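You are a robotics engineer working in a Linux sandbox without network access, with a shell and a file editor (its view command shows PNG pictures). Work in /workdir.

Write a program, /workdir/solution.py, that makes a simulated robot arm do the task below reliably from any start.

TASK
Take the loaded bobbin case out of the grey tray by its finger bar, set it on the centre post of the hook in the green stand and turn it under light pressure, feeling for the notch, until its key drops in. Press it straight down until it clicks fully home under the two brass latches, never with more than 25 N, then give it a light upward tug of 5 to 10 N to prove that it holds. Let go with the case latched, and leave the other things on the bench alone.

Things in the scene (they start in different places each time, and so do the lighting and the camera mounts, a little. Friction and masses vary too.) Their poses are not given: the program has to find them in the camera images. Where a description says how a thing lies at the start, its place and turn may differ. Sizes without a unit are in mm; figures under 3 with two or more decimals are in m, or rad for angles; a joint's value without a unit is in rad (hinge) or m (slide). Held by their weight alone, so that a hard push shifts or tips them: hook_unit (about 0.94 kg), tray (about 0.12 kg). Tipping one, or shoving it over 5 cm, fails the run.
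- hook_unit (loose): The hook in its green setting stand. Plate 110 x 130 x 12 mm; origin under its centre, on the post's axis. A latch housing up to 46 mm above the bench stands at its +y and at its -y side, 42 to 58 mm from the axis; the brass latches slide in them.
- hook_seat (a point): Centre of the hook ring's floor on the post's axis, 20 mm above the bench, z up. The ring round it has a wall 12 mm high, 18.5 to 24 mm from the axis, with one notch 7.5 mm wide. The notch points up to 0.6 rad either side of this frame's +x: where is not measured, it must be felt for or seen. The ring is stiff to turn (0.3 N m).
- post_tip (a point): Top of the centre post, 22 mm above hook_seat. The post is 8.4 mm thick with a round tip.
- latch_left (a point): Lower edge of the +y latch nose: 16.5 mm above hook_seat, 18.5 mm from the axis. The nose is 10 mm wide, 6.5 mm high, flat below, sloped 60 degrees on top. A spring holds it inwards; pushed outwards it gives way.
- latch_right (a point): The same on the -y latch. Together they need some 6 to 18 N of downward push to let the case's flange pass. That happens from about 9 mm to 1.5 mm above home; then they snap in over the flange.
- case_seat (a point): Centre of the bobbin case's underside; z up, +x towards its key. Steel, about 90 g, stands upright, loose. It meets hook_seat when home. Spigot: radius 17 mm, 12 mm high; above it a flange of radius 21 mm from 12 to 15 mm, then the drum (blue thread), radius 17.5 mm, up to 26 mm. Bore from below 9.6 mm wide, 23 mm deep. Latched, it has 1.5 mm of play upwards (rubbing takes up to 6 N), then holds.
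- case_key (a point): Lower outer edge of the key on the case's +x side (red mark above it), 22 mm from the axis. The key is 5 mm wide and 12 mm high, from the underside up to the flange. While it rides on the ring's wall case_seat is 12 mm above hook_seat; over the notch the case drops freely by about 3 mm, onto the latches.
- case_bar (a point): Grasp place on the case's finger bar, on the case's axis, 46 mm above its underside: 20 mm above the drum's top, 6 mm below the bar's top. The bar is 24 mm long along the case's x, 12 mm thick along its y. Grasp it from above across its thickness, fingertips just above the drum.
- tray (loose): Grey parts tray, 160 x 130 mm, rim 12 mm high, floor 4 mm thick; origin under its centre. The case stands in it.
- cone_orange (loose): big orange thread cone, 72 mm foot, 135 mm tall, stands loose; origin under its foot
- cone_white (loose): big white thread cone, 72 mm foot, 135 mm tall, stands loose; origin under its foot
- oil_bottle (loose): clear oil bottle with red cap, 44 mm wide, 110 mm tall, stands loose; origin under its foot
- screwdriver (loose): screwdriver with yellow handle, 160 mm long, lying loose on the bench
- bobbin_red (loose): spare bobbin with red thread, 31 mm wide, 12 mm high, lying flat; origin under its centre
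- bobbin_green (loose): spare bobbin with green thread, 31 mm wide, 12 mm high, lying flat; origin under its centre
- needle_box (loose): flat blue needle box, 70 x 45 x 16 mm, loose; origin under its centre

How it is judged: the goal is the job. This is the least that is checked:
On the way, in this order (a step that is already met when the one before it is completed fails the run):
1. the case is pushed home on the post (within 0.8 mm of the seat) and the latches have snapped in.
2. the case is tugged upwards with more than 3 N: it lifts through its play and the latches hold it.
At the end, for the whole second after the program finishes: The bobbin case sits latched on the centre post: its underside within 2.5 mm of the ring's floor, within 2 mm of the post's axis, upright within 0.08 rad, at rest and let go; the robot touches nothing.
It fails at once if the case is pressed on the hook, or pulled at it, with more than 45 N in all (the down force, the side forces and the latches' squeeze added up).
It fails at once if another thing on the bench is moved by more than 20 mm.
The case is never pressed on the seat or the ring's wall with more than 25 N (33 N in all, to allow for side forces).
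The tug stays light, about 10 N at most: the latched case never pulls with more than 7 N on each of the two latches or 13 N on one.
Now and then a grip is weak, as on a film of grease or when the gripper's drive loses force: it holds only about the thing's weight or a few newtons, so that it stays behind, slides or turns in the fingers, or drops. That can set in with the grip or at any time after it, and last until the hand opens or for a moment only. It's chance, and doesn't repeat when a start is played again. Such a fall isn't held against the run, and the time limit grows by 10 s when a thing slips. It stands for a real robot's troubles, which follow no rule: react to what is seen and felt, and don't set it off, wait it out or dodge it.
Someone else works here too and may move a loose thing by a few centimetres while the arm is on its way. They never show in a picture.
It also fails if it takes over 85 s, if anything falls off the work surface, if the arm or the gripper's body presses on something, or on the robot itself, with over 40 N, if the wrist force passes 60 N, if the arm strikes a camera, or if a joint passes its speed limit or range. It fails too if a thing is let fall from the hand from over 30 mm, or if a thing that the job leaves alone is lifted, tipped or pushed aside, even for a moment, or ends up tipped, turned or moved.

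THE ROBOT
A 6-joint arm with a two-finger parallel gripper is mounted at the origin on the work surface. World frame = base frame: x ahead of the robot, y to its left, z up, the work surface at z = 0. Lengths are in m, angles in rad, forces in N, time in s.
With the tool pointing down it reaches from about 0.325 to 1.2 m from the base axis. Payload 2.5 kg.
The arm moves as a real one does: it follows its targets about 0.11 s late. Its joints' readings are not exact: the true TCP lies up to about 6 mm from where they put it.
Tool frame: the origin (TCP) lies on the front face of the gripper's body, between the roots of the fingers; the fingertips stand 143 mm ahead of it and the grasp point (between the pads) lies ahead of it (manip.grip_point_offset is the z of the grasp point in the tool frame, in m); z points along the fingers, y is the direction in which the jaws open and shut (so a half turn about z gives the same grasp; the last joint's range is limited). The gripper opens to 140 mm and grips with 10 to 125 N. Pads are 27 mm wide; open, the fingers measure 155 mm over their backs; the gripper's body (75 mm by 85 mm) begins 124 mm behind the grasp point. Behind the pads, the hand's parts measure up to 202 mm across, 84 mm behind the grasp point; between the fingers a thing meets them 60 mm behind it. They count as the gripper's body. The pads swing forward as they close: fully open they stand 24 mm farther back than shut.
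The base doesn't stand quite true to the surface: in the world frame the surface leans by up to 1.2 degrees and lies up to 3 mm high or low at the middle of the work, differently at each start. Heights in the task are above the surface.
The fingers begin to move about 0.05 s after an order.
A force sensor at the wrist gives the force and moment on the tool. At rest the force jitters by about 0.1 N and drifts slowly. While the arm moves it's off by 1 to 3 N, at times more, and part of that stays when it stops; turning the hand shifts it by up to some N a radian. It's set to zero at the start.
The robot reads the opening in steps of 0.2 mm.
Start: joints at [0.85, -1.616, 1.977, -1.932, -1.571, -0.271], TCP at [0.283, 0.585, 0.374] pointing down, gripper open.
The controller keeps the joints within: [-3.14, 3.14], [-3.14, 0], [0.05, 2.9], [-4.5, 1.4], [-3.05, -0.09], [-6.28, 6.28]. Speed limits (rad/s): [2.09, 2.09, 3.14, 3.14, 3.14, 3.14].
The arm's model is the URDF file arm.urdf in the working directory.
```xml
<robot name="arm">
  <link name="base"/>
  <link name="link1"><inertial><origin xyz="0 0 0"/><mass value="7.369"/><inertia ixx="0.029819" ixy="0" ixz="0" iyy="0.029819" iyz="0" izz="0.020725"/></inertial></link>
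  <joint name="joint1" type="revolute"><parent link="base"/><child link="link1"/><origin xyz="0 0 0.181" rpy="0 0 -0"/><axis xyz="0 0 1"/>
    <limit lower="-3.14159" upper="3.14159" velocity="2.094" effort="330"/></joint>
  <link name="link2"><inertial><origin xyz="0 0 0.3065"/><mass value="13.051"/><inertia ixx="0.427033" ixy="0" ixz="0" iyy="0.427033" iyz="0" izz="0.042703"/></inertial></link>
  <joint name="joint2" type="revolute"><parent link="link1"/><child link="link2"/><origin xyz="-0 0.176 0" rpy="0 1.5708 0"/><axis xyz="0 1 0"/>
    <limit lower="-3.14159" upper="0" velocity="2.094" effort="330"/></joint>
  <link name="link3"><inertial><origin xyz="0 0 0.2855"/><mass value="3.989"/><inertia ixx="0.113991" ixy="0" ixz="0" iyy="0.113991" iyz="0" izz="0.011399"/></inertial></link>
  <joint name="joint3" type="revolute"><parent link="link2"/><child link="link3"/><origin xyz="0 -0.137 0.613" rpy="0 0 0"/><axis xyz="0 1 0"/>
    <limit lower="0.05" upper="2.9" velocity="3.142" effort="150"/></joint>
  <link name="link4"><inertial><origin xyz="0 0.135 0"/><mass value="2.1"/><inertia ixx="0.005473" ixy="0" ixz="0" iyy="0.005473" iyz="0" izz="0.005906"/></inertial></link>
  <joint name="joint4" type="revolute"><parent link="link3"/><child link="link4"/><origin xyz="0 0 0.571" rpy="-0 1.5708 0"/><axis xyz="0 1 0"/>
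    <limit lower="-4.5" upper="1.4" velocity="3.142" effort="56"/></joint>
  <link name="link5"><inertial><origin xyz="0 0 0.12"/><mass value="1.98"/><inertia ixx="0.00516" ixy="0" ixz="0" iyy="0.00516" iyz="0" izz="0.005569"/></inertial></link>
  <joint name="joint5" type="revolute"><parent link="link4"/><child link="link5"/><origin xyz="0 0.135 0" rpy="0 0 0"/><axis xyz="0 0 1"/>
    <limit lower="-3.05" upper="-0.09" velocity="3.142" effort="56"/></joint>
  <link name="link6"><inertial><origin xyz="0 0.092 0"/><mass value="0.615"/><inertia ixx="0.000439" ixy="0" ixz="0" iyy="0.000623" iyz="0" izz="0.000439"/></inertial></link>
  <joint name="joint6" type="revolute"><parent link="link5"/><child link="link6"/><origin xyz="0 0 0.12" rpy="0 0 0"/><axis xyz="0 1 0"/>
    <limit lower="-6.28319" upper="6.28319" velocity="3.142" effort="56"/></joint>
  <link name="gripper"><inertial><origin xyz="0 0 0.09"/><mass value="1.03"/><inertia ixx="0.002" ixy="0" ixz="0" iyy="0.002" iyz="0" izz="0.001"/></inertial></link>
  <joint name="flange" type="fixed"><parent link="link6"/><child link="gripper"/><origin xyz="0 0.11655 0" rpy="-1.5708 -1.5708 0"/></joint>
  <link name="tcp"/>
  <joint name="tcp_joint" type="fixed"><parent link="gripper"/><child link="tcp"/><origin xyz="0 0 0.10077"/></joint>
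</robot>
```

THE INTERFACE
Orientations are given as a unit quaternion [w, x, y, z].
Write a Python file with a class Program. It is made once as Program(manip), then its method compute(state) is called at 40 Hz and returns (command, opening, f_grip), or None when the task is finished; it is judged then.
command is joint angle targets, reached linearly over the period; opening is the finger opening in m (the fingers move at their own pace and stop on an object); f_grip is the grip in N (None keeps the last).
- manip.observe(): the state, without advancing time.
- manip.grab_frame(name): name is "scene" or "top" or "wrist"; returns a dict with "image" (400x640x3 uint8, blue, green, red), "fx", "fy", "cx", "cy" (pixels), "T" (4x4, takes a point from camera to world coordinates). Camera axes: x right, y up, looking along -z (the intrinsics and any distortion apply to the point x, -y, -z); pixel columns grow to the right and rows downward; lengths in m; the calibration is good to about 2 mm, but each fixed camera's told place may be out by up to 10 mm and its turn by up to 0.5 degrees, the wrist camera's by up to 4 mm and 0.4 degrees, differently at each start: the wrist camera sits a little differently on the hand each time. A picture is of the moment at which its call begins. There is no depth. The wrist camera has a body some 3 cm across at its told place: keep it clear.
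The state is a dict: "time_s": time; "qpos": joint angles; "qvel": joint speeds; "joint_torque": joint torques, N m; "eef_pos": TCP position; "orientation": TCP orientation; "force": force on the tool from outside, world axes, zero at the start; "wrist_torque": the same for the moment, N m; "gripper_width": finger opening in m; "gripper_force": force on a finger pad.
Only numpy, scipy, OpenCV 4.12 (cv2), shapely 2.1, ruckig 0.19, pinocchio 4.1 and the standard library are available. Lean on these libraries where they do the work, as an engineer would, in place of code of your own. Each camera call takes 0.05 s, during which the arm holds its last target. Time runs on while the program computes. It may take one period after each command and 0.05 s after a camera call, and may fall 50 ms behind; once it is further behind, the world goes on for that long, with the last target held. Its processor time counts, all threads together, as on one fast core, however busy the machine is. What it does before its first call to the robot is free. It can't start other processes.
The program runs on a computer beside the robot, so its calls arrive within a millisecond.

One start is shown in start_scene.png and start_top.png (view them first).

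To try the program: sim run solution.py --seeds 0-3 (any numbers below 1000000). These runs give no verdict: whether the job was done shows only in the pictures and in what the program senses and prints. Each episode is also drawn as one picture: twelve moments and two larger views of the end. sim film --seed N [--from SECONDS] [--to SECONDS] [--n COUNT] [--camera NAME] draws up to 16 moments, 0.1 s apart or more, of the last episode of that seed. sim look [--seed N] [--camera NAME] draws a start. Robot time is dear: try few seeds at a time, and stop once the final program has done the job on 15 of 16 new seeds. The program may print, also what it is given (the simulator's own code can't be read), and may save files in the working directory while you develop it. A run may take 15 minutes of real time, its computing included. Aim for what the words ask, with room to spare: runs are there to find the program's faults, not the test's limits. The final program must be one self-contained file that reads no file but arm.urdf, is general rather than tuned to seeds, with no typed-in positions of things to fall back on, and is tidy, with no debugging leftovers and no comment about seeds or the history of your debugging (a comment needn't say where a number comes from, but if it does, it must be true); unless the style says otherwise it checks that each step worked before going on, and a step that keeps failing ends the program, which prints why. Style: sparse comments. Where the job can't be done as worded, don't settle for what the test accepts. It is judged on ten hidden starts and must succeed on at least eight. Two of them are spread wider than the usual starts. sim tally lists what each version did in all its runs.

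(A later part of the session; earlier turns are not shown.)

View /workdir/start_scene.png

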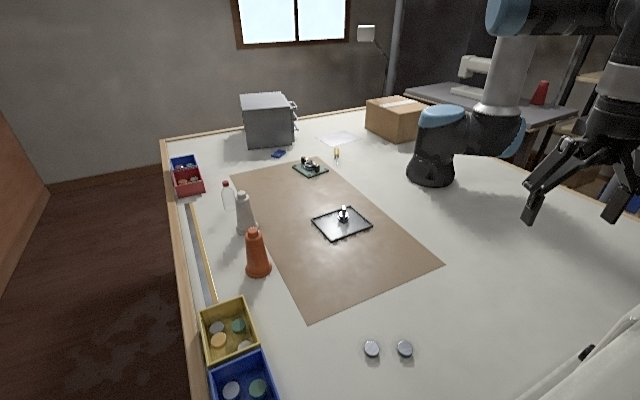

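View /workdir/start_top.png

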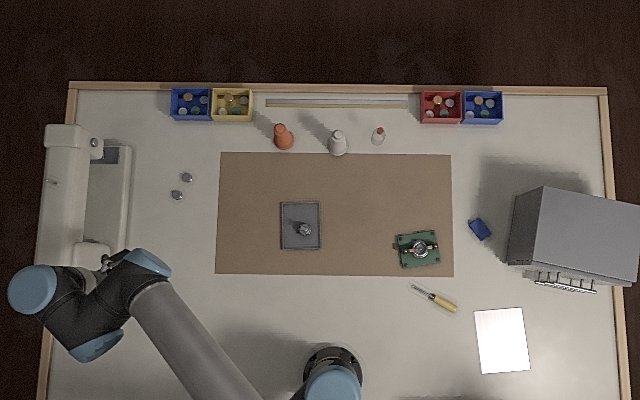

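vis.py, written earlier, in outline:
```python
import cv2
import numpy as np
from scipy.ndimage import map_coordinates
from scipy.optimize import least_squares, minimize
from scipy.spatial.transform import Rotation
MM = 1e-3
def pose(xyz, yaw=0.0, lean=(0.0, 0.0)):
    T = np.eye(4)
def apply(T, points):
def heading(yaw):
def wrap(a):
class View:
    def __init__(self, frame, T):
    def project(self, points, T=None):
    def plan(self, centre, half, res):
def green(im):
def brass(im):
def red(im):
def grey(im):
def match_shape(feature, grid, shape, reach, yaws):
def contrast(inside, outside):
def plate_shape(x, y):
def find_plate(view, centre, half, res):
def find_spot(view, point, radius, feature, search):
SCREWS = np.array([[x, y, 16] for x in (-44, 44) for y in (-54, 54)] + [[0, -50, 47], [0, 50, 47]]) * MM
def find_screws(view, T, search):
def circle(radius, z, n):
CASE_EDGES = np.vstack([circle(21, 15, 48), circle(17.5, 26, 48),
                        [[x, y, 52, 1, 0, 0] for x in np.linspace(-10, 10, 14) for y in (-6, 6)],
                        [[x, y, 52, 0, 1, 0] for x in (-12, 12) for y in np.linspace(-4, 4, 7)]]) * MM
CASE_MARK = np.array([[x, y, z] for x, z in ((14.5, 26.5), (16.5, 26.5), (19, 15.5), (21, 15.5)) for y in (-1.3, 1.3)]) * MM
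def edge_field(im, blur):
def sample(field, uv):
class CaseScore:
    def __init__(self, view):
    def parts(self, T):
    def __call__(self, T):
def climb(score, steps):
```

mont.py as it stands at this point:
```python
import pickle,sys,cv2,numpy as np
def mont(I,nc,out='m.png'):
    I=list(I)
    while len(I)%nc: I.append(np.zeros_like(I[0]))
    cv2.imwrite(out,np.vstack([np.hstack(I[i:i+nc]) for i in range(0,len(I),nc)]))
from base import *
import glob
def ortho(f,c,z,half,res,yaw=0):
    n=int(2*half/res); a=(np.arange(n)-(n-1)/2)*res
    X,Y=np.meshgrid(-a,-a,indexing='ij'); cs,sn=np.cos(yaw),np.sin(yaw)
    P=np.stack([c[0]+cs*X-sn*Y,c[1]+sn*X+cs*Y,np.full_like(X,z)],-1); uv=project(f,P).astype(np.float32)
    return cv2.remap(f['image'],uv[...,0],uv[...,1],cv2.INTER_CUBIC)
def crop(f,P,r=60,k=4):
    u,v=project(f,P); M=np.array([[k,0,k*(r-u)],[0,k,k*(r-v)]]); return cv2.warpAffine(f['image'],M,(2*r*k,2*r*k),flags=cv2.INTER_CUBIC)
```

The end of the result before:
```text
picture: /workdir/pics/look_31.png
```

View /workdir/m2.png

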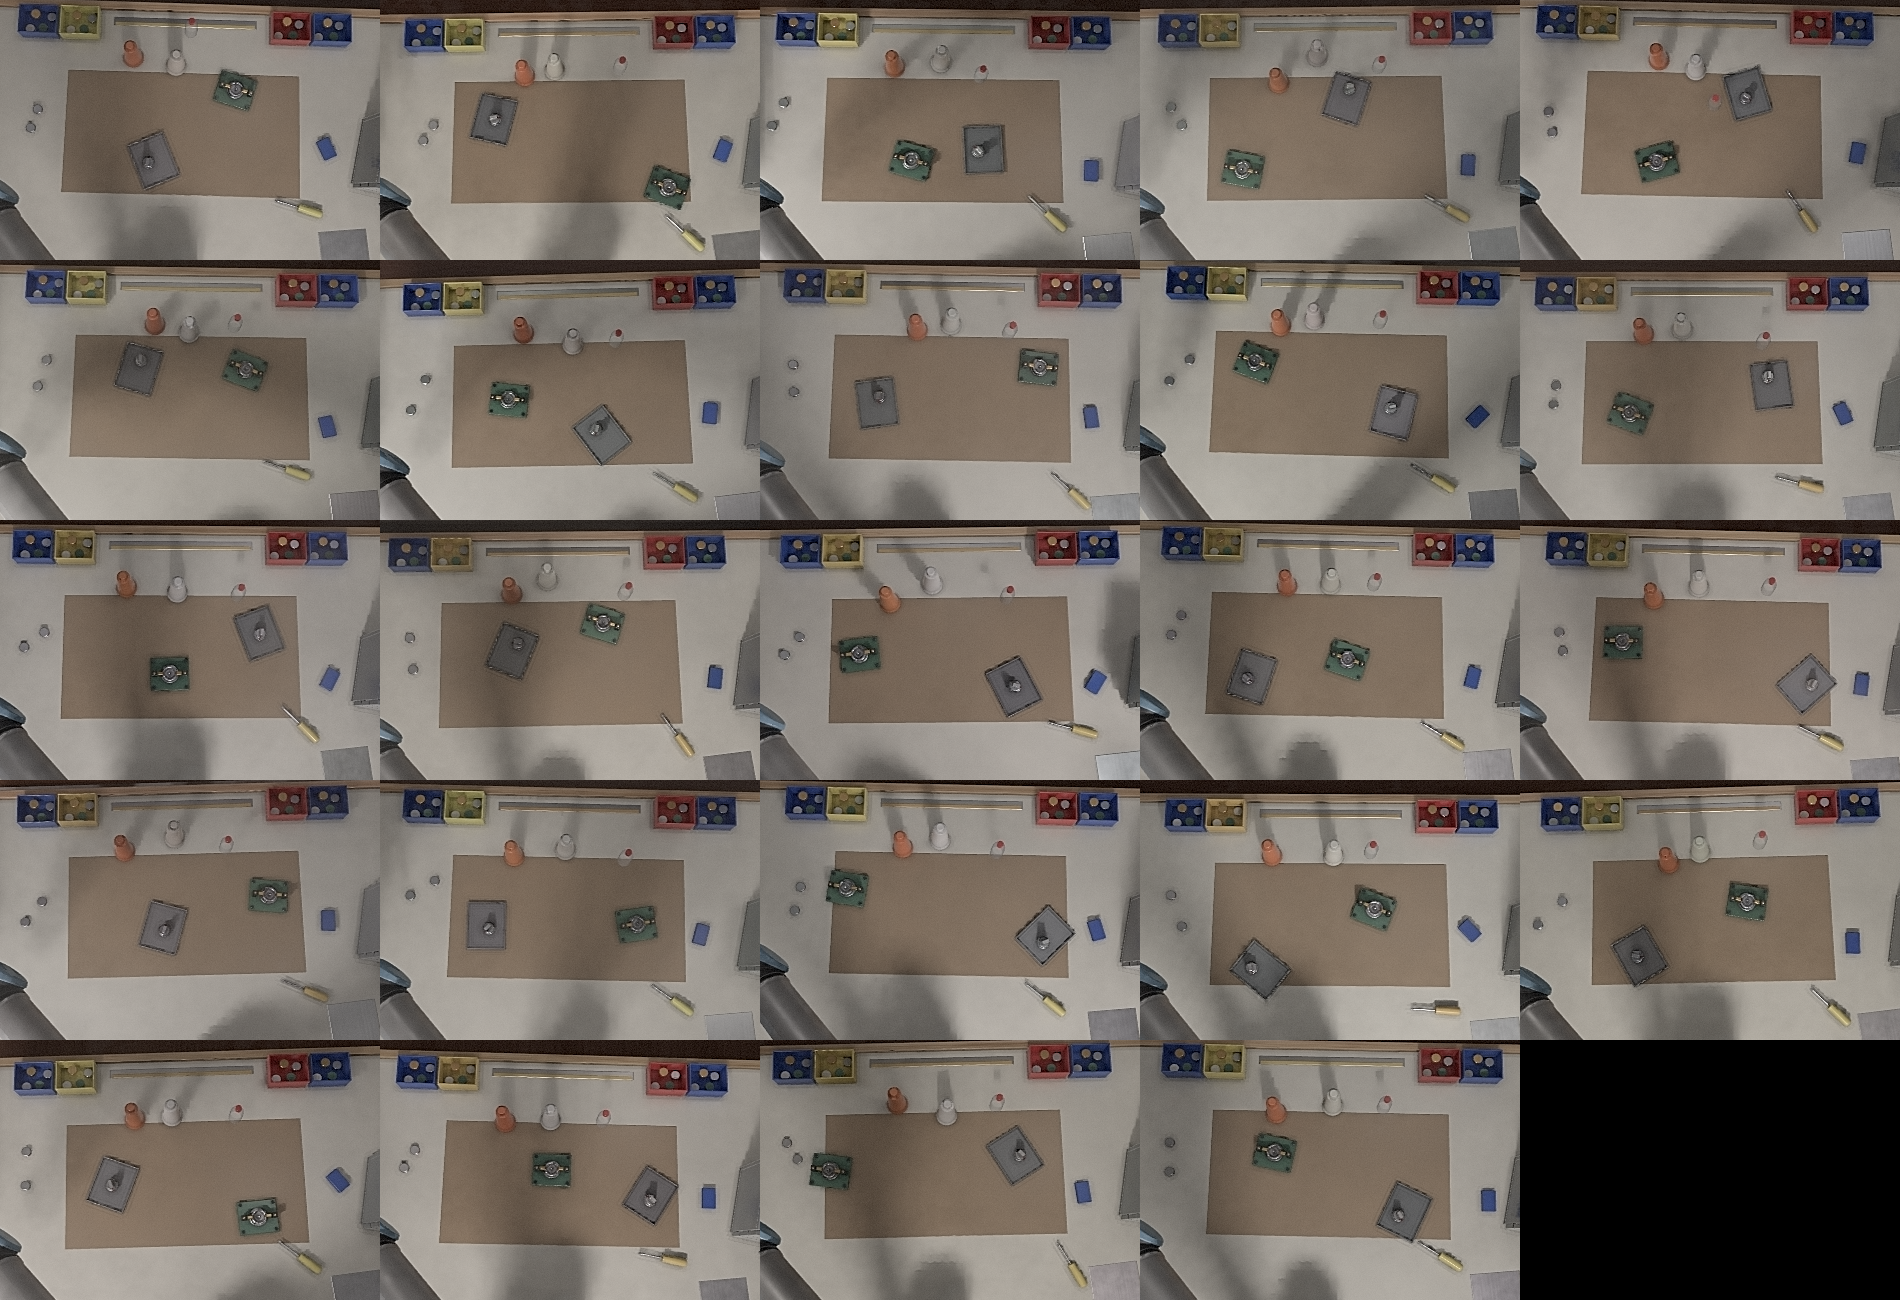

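```bash
cd /workdir; cat > t3.py <<'E'
from vis import *
import pickle,glob
L=[pickle.load(open(p,'rb')) for p in sorted(glob.glob('d/p2_*'))]
for F in L:
    for f in F[8:]:
        v=View(f,f['T']);T,s=find_case(v,np.array([*F[-1]['x'][:2],.004]),.1)
        uv=[]
        for sy in (1,-1):
          for sx in (1,-1):
            P=apply(T,np.array([sx*.01,sy*.01,.0265])); u=find_spot(v,P,.002,brass,.004)
            if u is not None:
                r=least_squares(lambda p:v.project(apply(T,np.array([p[0],p[1],.0265])))-u,[0,0]); print(r.x*1e3)
E
python3 t3.py
cat > arm.py <<'E'

DT = 0.025
TIPS = 0.143
FLIP = np.diag([1.0, -1.0, -1.0, 1.0])
FLIP[2, 3] = TIPS

def mount_pose(d):
    T = np.eye(4)
    T[:3, :3] = Rotation.from_rotvec(d[3:]).as_matrix()
    T[:3, 3] = d[:3]
    return T

def yaw_of(T):
    return np.arctan2(T[1, 0], T[0, 0])

class Arm:
    def __init__(self, manip):
        self.manip = manip
        self.model = pin.buildModelFromUrdf("arm.urdf")
        self.data = self.model.createData()
        self.tcp = self.model.getFrameId("tcp")
        self.state = manip.observe()
        self.q = np.array(self.state["qpos"])
        hand = self.hand()
        self.target = np.r_[hand[:3, 3], yaw_of(hand), 0, 0]
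        self.opening = 0.14
        self.zero = np.zeros(3)

    def hand(self):
        pin.framesForwardKinematics(self.model, self.data, np.array(self.state["qpos"]))
        return self.data.oMf[self.tcp].homogeneous @ FLIP

    def force(self):
        return self.state["force"] - self.zero

    def command(self, target):
        self.target = np.array(target, float)
        goal = pin.SE3(pose(target[:3], target[3], target[4:]) @ FLIP)
        for _ in range(4):
            J = pin.computeFrameJacobian(self.model, self.data, self.q, self.tcp)
            pin.framesForwardKinematics(self.model, self.data, self.q)
            self.q = self.q + np.linalg.solve(J, pin.log6(self.data.oMf[self.tcp].actInv(goal)).vector)

    def move(self, target, pace=1.0):
        plan = ruckig.InputParameter(6)
        plan.current_position, plan.target_position = list(self.target), list(target)
        plan.synchronization = ruckig.Synchronization.Phase
        plan.max_velocity = list(pace * np.array([0.45, 0.45, 0.3, 1.8, 0.2, 0.2]))
        plan.max_acceleration = list(pace * np.array([1.2, 1.2, 1.0, 5, 1, 1]))
        plan.max_jerk = list(pace * np.array([8, 8, 8, 30, 10, 10]))
        path = ruckig.Trajectory(6)
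        ruckig.Ruckig(6).calculate(plan, path)
        for t in np.arange(DT, path.duration + DT, DT):
            self.command(np.array(path.at_time(min(t, path.duration))[0]))
            yield

    def wait(self, seconds):
        for _ in range(round(seconds / DT)):
            yield

    def tare(self):
        yield from self.wait(0.25)
        readings = []
        for _ in range(6):
            yield
            readings.append(self.state["force"])
        self.zero = np.mean(readings, 0)
E
cat > e1.py <<'E'

def tray_shape(x, y):
    edge = np.maximum(abs(x) - 80 * MM, abs(y) - 65 * MM)
    return contrast(edge < 0, (edge > 0) & (edge < 16 * MM))
class Program:
    def __init__(s,m):
        s.m=m; s.a=Arm(m); s.g=s.run(); s.log=[]; s.frames=[]; s.M=np.eye(4); s.tag=''
    def compute(s,st):
        a=s.a; a.state=st
        try: next(s.g)
        except StopIteration:
            pickle.dump((s.log,s.frames),open('d/e1_%d.pkl'%(time.time()*1000),'wb')); return None
        s.log.append((s.tag,st,a.target.copy(),a.hand()))
        return a.q.copy(),a.opening,70
    def look(s,n='wrist'):
        yield from s.a.wait(.3)
        f=s.m.grab_frame(n); f['hand']=s.a.hand(); f['M']=s.M; s.frames.append(f); return View(f,f['T']@s.M)
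    def run(s):
        a=s.a
        top=yield from s.look('top')
        _,h,_=find_plate(top,np.array([.56,0,.012]),(.36,.55),.005)
        im,grid=top.plan(np.array([.56,0,.008]),(.36,.55),.005)
        sc,tr,_=match_shape(np.clip(1+grey(cv2.GaussianBlur(im,(0,0),1))/.3,0,1),grid,tray_shape,.13,np.arange(-1.55,1.56,.1)); print(h,sc,tr)
        a.opening=.04
        obs=[]
        for yaw,z in ((0,.16),(1.2,.15),(-1.2,.15),(0,.11)):
            yield from a.move(np.r_[h[:2]-.06*heading(yaw)[:2],z,yaw,0,0]); v=yield from s.look()
            sc,h,hy=find_plate(v,h,.12,.002); o=find_screws(v,pose([*h[:2],0],hy),.008); obs+=[(v,k,uv) for k,uv in o]; print(sc,len(o))
        def res(p):
            T=pose(p[:3],p[3],p[4:6]);M=mount_pose(p[6:12])
            return np.r_[np.concatenate([v.project(apply(T,SCREWS[k]),v.T@M)-uv for v,k,uv in obs]),p[6:9]/.0025*.2,p[9:12]/.004*.2]
        r=least_squares(res,np.r_[h[:2],0,hy,np.zeros(8)],x_scale=1e-3,loss='soft_l1',f_scale=.3); p=r.x
        print(np.round(p*1e3,1),np.sqrt(np.mean(r.fun**2))); s.M=mount_pose(p[6:]); lean=p[4:6]; H=pose(p[:3],p[3],lean); up=H[:3,2]
        z=p[2]-(tr-p[:3])[:2]@up[:2]+.004
        yield from a.move(np.r_[a.target[:2],.16,0,0,0])
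        yield from a.move(np.r_[tr[:2]-[.06,0],.16,0,lean]); v=yield from s.look()
        C,sc=find_case(v,np.r_[tr[:2],z],.09); print(sc.parts(C))
        yaw=yaw_of(C)
        yield from a.move(np.r_[C[:3,3]-.06*heading(yaw)+.12*up,yaw,lean]); v=yield from s.look()
        C,sc=find_case(v,C[:3,3],.04); print(C[:3,3],yaw_of(C),sc.parts(C)); yaw=yaw+wrap(yaw_of(C)-yaw)
        yield from a.move(np.r_[C[:3,3]+.065*up,yaw,lean]); v=yield from s.look()
        C2,sc=find_case(v,C[:3,3],.04); print(C2[:3,3],yaw_of(C2),sc.parts(C2))
        a.opening=.024
        yield from a.move(np.r_[C[:3,3]+.034*up,yaw,lean]); s.tag='tare'; yield from a.tare(); s.tag='touch'
        d=np.r_[up,0,0,0]
        for _ in range(300):
            a.command(a.target-d*.002*DT); yield
            if a.force()[2]>6: break
        s.tag='hold'; yield from a.wait(.6); s.tag='back'
        for _ in range(40):
            a.command(a.target+d*.002*DT); yield
        s.tag='close'; a.opening=0; yield from a.wait(.8); yield from s.look(); s.tag='lift'
        t0=a.target.copy()
        yield from a.move(t0+d*.055,.5); yield from s.look()
        s.tag='slow'; yield from a.tare()
        for v in (.003,-.003,.008,-.008):
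            for _ in range(30): a.command(a.target+d*v*DT); yield
            yield from a.wait(.3)
        s.tag='turn'
        for _ in range(50): a.command(a.target+[0,0,0,.3*DT,0,0]); yield
        yield from a.wait(.4); s.tag='ret'
        yield from a.move(t0+d*.055);yield from a.move(t0+d*.0005,.5); a.opening=.03; yield from a.wait(.5)
E
(echo "import pinocchio as pin, ruckig, pickle, time"; cat vis.py arm.py e1.py) > p3.py; sim run p3.py --seeds 14,16
```

```text
[12.60454866 -9.00336596]
[-12.3224663   9.34609  ]
[-12.52014874   8.44826027]
[12.10622209 -9.44566758]
[-11.80289353   8.31181141]
[-11.7190473    9.69399958]
[-10.88902929  10.36986438]
[-11.25122551   9.90317381]
[-12.26732608   9.68039326]
[-11.80739812  10.4261931 ]
[-11.80512433   9.14826038]
[-12.43560587   9.19574115]
seed 14: ran (30.15 s)
  peaks (forces smoothed over 0.04 s; joint_speed as a share of its limit): {'wrist_N': 8.56, 'joint_speed': 0.64}
  printed:
    [0.43  0.16  0.012] 0.5090229 [ 0.665 -0.14   0.008]
    0.700354 6
    0.70779866 6
    0.7046753 6
    0.70267105 6
    [ 4.340e+02  1.542e+02 -0.000e+00  2.966e+02 -3.300e+00 -2.600e+00
     -1.300e+00  1.000e+00  2.000e-01  3.000e-01 -2.900e+00 -1.400e+00] 0.2361317866049412
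    (np.float64(0.45277642247250677), np.float32(0.6249164))
    [ 0.65668062 -0.13563769  0.00552118] -2.1076035967342057 (np.float64(0.45422827821768114), np.float32(0.7960971))
    [ 0.65728963 -0.13584572  0.00552118] -2.135117674094835 (np.float64(0.42126864072000353), np.float32(0.92189926))
seed 16: ran (32.77 s, 0.17 s of it while the program computed)
  peaks (forces smoothed over 0.04 s; joint_speed as a share of its limit): {'wrist_N': 10.28, 'joint_speed': 0.62}; upsets: ['hook_unit was moved 20 mm at 1.3 s']
  printed:
    [0.54  0.195 0.012] 0.5615634 [ 0.415 -0.11   0.008]
    0.80337435 6
    0.7989803 6
    0.79802054 6
    0.7851554 6
    [ 5.653e+02  2.066e+02  4.700e+00 -1.090e+02 -1.700e+00  1.390e+01
      9.000e-01  1.300e+00  3.000e-01  2.500e+00  1.000e+00  4.600e+00] 0.19664126862504705
    (np.float64(0.4708304618086732), np.float32(0.7689831))
    [ 0.44120392 -0.08172484  0.01134552] 2.9624785879275515 (np.float64(0.4674893627339665), np.float32(0.7797673))
    [ 0.44146769 -0.08189132  0.01134552] 2.973278523734423 (np.float64(0.44407202476966656), np.float32(0.88607824))
seed 14 drawn, picture: /workdir/pics/film_6_14.png
seed 16 drawn, picture: /workdir/pics/film_6_16.png
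2 run
```

```bash
cd /workdir; cat >> mont.py <<'E'
def plot(t,rows,out='m2.png',W=1800,H=230,tags=None):
    I=[]
    cols=[(0,0,220),(0,150,0),(220,0,0),(0,0,0)]
    for name,Y in rows:
        Y=np.asarray(Y,float).reshape(len(t),-1); im=np.full((H,W,3),255,np.uint8); lo,hi=Y.min(),Y.max()+1e-9
        X=60+(t-t[0])/(t[-1]-t[0])*(W-70); fy=lambda y:H-15-(y-lo)/(hi-lo)*(H-30)
        step=10**np.floor(np.log10((hi-lo)/2)); step*= 5 if (hi-lo)/step>15 else 2 if (hi-lo)/step>8 else 1
        for y in np.arange(np.ceil(lo/step)*step,hi,step):
            cv2.line(im,(60,int(fy(y))),(W,int(fy(y))),(220,)*3); cv2.putText(im,'%.4g'%(y if abs(y)>1e-9 else 0),(2,int(fy(y))+4),0,.45,(0,0,0))
        for s in np.arange(np.ceil(t[0]),t[-1]):
            x=int(np.interp(s,t,X)); cv2.line(im,(x,0),(x,H),(230,)*3); cv2.putText(im,'%d'%s,(x,H-2),0,.4,(0,0,0))
        if tags is not None:
            for i in range(1,len(t)):
                if tags[i]!=tags[i-1]: cv2.line(im,(int(X[i]),0),(int(X[i]),H),(200,150,200)); cv2.putText(im,tags[i],(int(X[i])+2,26),0,.4,(150,0,150))
        for k in range(Y.shape[1]): cv2.polylines(im,[np.c_[X,fy(Y[:,k])].astype(np.int32)],False,cols[k],1,cv2.LINE_AA)
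        cv2.putText(im,name,(70,12),0,.5,(0,0,0)); I.append(im)
    if out: cv2.imwrite(out,np.vstack(I))
    return np.vstack(I)
E
cat > t4.py <<'E'
from mont import *
np.set_printoptions(precision=3,suppress=True,linewidth=150)
I=[];J=[]
for p in sorted(glob.glob('d/e1_*')):
    log,F=pickle.load(open(p,'rb')); log=[l for l in log if l[0]]
    t=np.array([l[1]['time_s'] for l in log]); f=np.array([l[1]['force'] for l in log]); tg=[l[0] for l in log]
    z=np.array([[l[2][2],l[3][2,3]] for l in log])*1e3
    I.append(plot(t,[('F',f),('z',np.minimum(z,z.min()+8)),('T',[l[1]['wrist_torque'] for l in log])],None,tags=tg))
    k=tg.index('hold')
    for i in range(k-14,k+14): print(tg[i],t[i],z[i],f[i])
    print(log[-40][1]['gripper_width'],log[-40][1]['gripper_force'],z[k],F[-1]['hand'])
    J+=[crop(g,g['hand'][:3,3]-[0,0,d],60,4) for g,d in zip(F[-3:],(.03,0,0))]
cv2.imwrite('m2.png',np.vstack(I)); mont(J,3)
E
python3 t4.py
```

View /workdir/m2.png

View /workdir/m.png

```text
touch 16.3 [34.021 34.284] [ 0.02   0.21  -0.046]
touch 16.325 [33.971 34.231] [ 0.137  0.375 -0.063]
touch 16.35 [33.921 34.177] [0.334 0.115 0.107]
touch 16.375 [33.871 34.128] [ 0.205  0.136 -0.04 ]
touch 16.4 [33.821 34.081] [0.169 0.173 0.077]
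touch 16.425 [33.771 34.03 ] [ 0.18   0.196 -0.081]
touch 16.45 [33.721 33.981] [ 0.217 -0.021  0.891]
touch 16.475 [33.671 33.959] [-0.248  0.253  1.25 ]
touch 16.5 [33.621 33.94 ] [0.053 0.086 1.912]
touch 16.525 [33.571 33.929] [-0.05   0.23   2.433]
touch 16.55 [33.521 33.913] [-0.099  0.512  2.937]
touch 16.575 [33.471 33.897] [-0.348  0.276  3.072]
touch 16.6 [33.421 33.878] [-0.446  0.388  3.971]
touch 16.625 [33.371 33.862] [-1.305  0.711  5.416]
hold 16.65 [33.371 33.848] [-1.64   0.867  6.258]
hold 16.675 [33.371 33.829] [-1.875  1.037  7.131]
hold 16.7 [33.371 33.815] [-1.657  1.058  7.722]
hold 16.725 [33.371 33.815] [-1.986  1.164  7.858]
hold 16.75 [33.371 33.814] [-2.331  1.31   8.169]
hold 16.775 [33.371 33.81 ] [-2.301  1.247  8.45 ]
hold 16.8 [33.371 33.806] [-2.47   1.406  8.353]
hold 16.825 [33.371 33.81 ] [-2.164  1.124  8.061]
hold 16.85 [33.371 33.816] [-2.081  1.135  8.057]
hold 16.875 [33.371 33.811] [-2.1    1.055  8.175]
hold 16.9 [33.371 33.813] [-2.176  0.967  8.47 ]
hold 16.925 [33.371 33.81 ] [-2.098  1.177  8.179]
hold 16.95 [33.371 33.812] [-2.362  1.192  8.095]
hold 16.975 [33.371 33.814] [-2.344  1.366  8.246]
0.008869 69.93337869644165 [33.371 33.848] [[-0.511  0.859 -0.002  0.656]
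 [-0.859 -0.511  0.003 -0.135]
 [ 0.001  0.004  1.     0.09 ]
 [ 0.     0.     0.     1.   ]]
touch 18.9167 [35.893 36.152] [0.528 0.626 0.273]
touch 18.9417 [35.843 36.099] [0.532 0.804 0.193]
touch 18.9667 [35.793 36.051] [ 0.52   0.763 -0.009]
touch 18.9917 [35.743 36.004] [0.614 0.896 0.18 ]
touch 19.0167 [35.693 35.952] [ 0.561  0.549 -0.123]
touch 19.0417 [35.643 35.901] [0.447 1.001 0.22 ]
touch 19.0667 [35.593 35.858] [0.25  0.999 0.74 ]
touch 19.0917 [35.543 35.825] [0.168 0.814 1.315]
touch 19.1167 [35.493 35.794] [0.363 0.789 1.975]
touch 19.1417 [35.443 35.772] [0.308 0.852 2.319]
touch 19.1667 [35.393 35.749] [0.1   0.626 2.677]
touch 19.1917 [35.343 35.725] [-0.048  0.618  3.628]
touch 19.2167 [35.293 35.707] [-0.128  0.763  4.429]
touch 19.2417 [35.243 35.692] [-0.677  1.251  5.652]
hold 19.2667 [35.243 35.675] [-1.056  1.576  6.932]
hold 19.2917 [35.243 35.656] [-1.809  1.941  8.402]
hold 19.3167 [35.243 35.64 ] [-1.733  2.148  9.558]
hold 19.3417 [35.243 35.637] [-1.719  2.128  9.225]
hold 19.3667 [35.243 35.63 ] [-1.436  1.981  9.545]
hold 19.3917 [35.243 35.636] [-1.734  2.292  9.257]
hold 19.4167 [35.243 35.629] [-1.939  2.149  9.829]
hold 19.4417 [35.243 35.632] [-2.046  2.316 10.199]
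hold 19.4667 [35.243 35.628] [-2.063  2.157  9.954]
hold 19.4917 [35.243 35.631] [-2.215  2.477 10.073]
hold 19.5167 [35.243 35.63 ] [-2.084  2.473 10.056]
hold 19.5417 [35.243 35.629] [-2.217  2.351  9.932]
hold 19.5667 [35.243 35.633] [-2.003  2.464  9.865]
hold 19.5917 [35.243 35.63 ] [-2.15   2.208  9.917]
0.008869 69.62066888809204 [35.243 35.675] [[-0.984 -0.178  0.014  0.442]
 [ 0.178 -0.984  0.002 -0.082]
 [ 0.014  0.004  1.     0.092]
 [ 0.     0.     0.     1.   ]]
```

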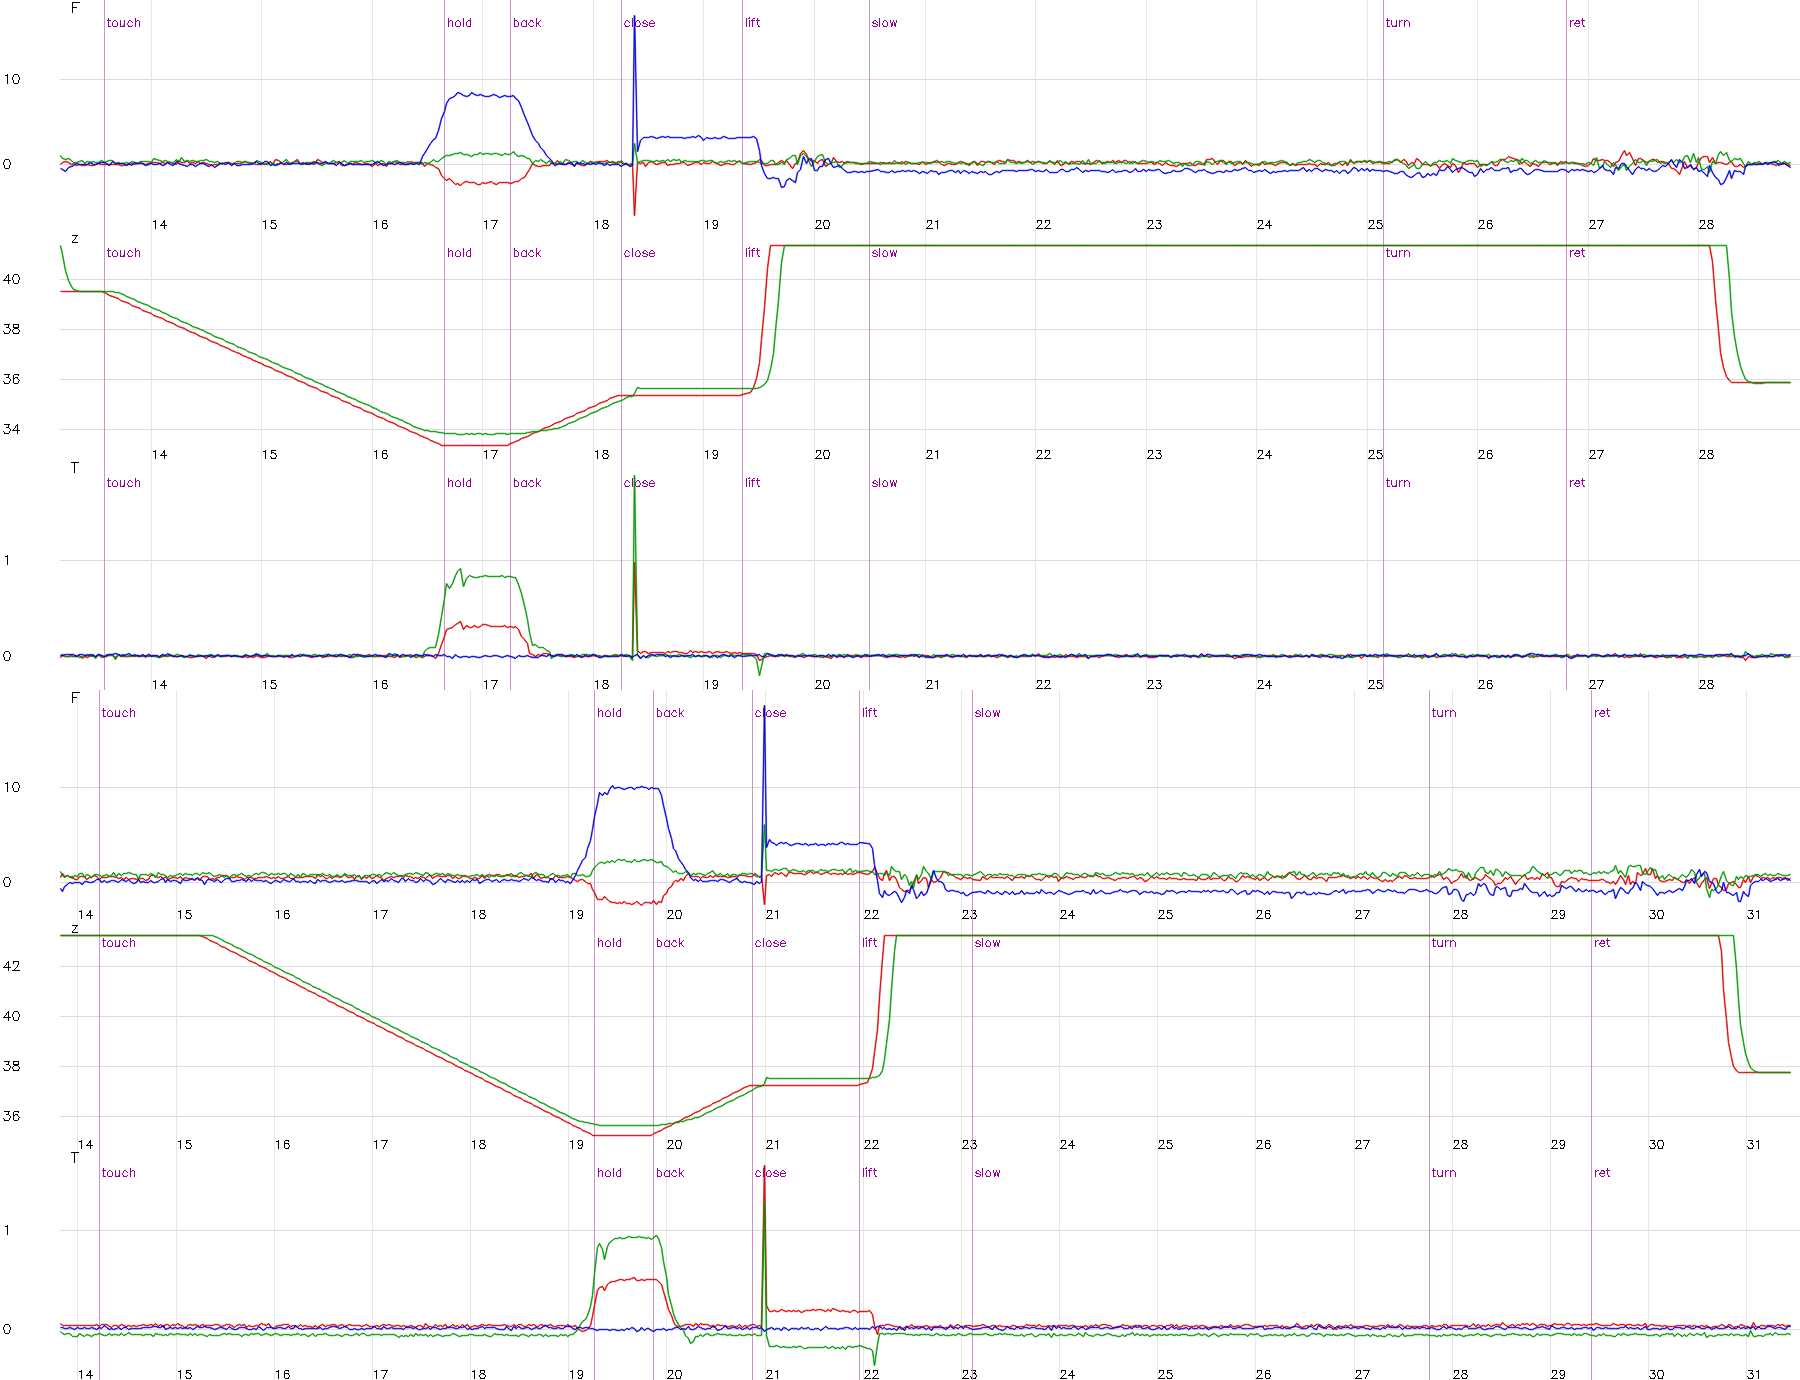

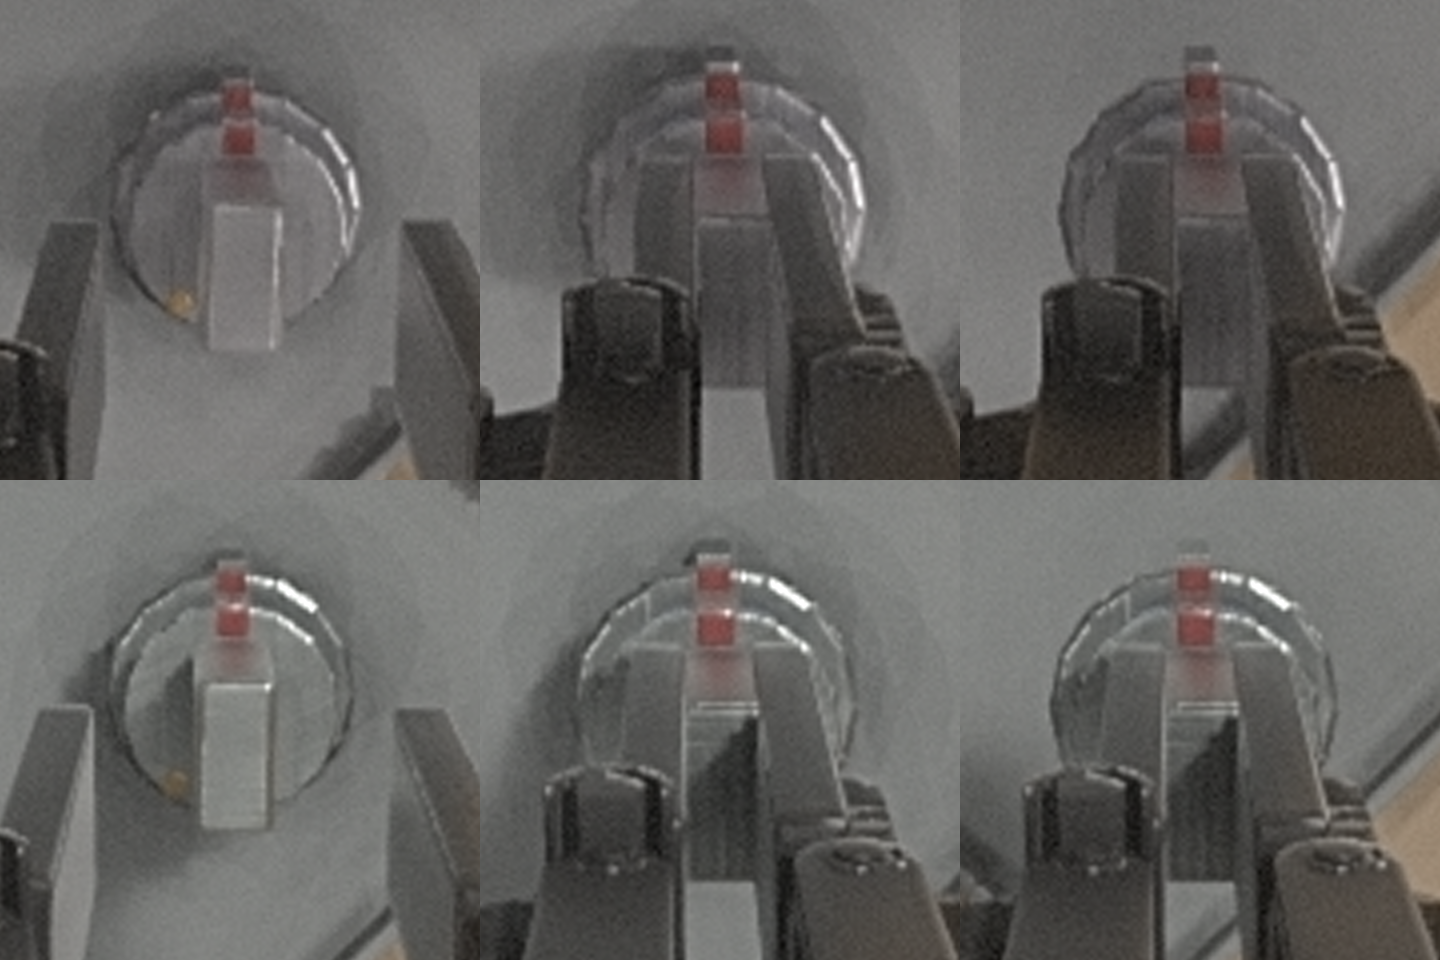

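```bash
cd /workdir; cat > t5.py <<'E'
from vis import *
import mont,pickle,glob
from scipy.ndimage import uniform_filter1d
S=[pickle.load(open(p,'rb'))[2:6] for p in sorted(glob.glob('d/p2_*'))[1:]]+[pickle.load(open(p,'rb'))[1][1:5] for p in sorted(glob.glob('d/e1_*'))]
I=[]
for F in S:
    prof=[];im=[]
    for f in F:
        v=View(f,f['T']); c=mont.onplane(f,(320,130),.012); sc,c,yaw=find_plate(v,c,.15,.002)
        o=find_screws(v,pose([*c[:2],0],yaw),.008)
        r=least_squares(lambda p:np.concatenate([v.project(apply(pose(p[:3],p[3]),SCREWS[k]))-uv for k,uv in o]),[*c[:2],0,yaw],x_scale=1e-3)
        H=pose(r.x[:3],r.x[3]); a=np.arange(-157,471)*.01; R=np.arange(14,29,.25)[:,None]*MM
        P=apply(H,np.stack([R*np.cos(a),R*np.sin(a),0*R*a+.032],-1)); g=sample(v.image.mean(-1),v.project(P)); im.append(g)
        prof.append(np.log(g[22:37]+10).mean(0))
    p=np.mean(prof,0); gap=uniform_filter1d(p,28); side=uniform_filter1d(p,14)
    sc=np.minimum(np.roll(side,28),np.roll(side,-28))-gap
    ok=(abs(a)<.7)|(abs(a-np.pi)<.7); k=np.argmax(np.where(ok,sc,-1)); print(a[k],sc[k],np.max(sc[ok&(abs(a-a[k])>.3)]))
    I.append(np.vstack(im+[np.mean(im,0),np.zeros((5,628))]))
cv2.imwrite('m.png',cv2.resize(np.hstack([np.vstack(I[:2]),np.vstack(I[2:])]),None,fx=1.5,fy=1.5))
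E
python3 t5.py
```

View /workdir/m.png

```text
0.11 0.51459265 0.035012722
0.39 0.44683552 0.02528429
0.35000000000000003 0.4728222 0.055922985
0.29 0.33297777 0.05747509
[ WARN:0@4.902] global loadsave.cpp:1063 imwrite_ Unsupported depth image for selected encoder is fallbacked to CV_8U.
```

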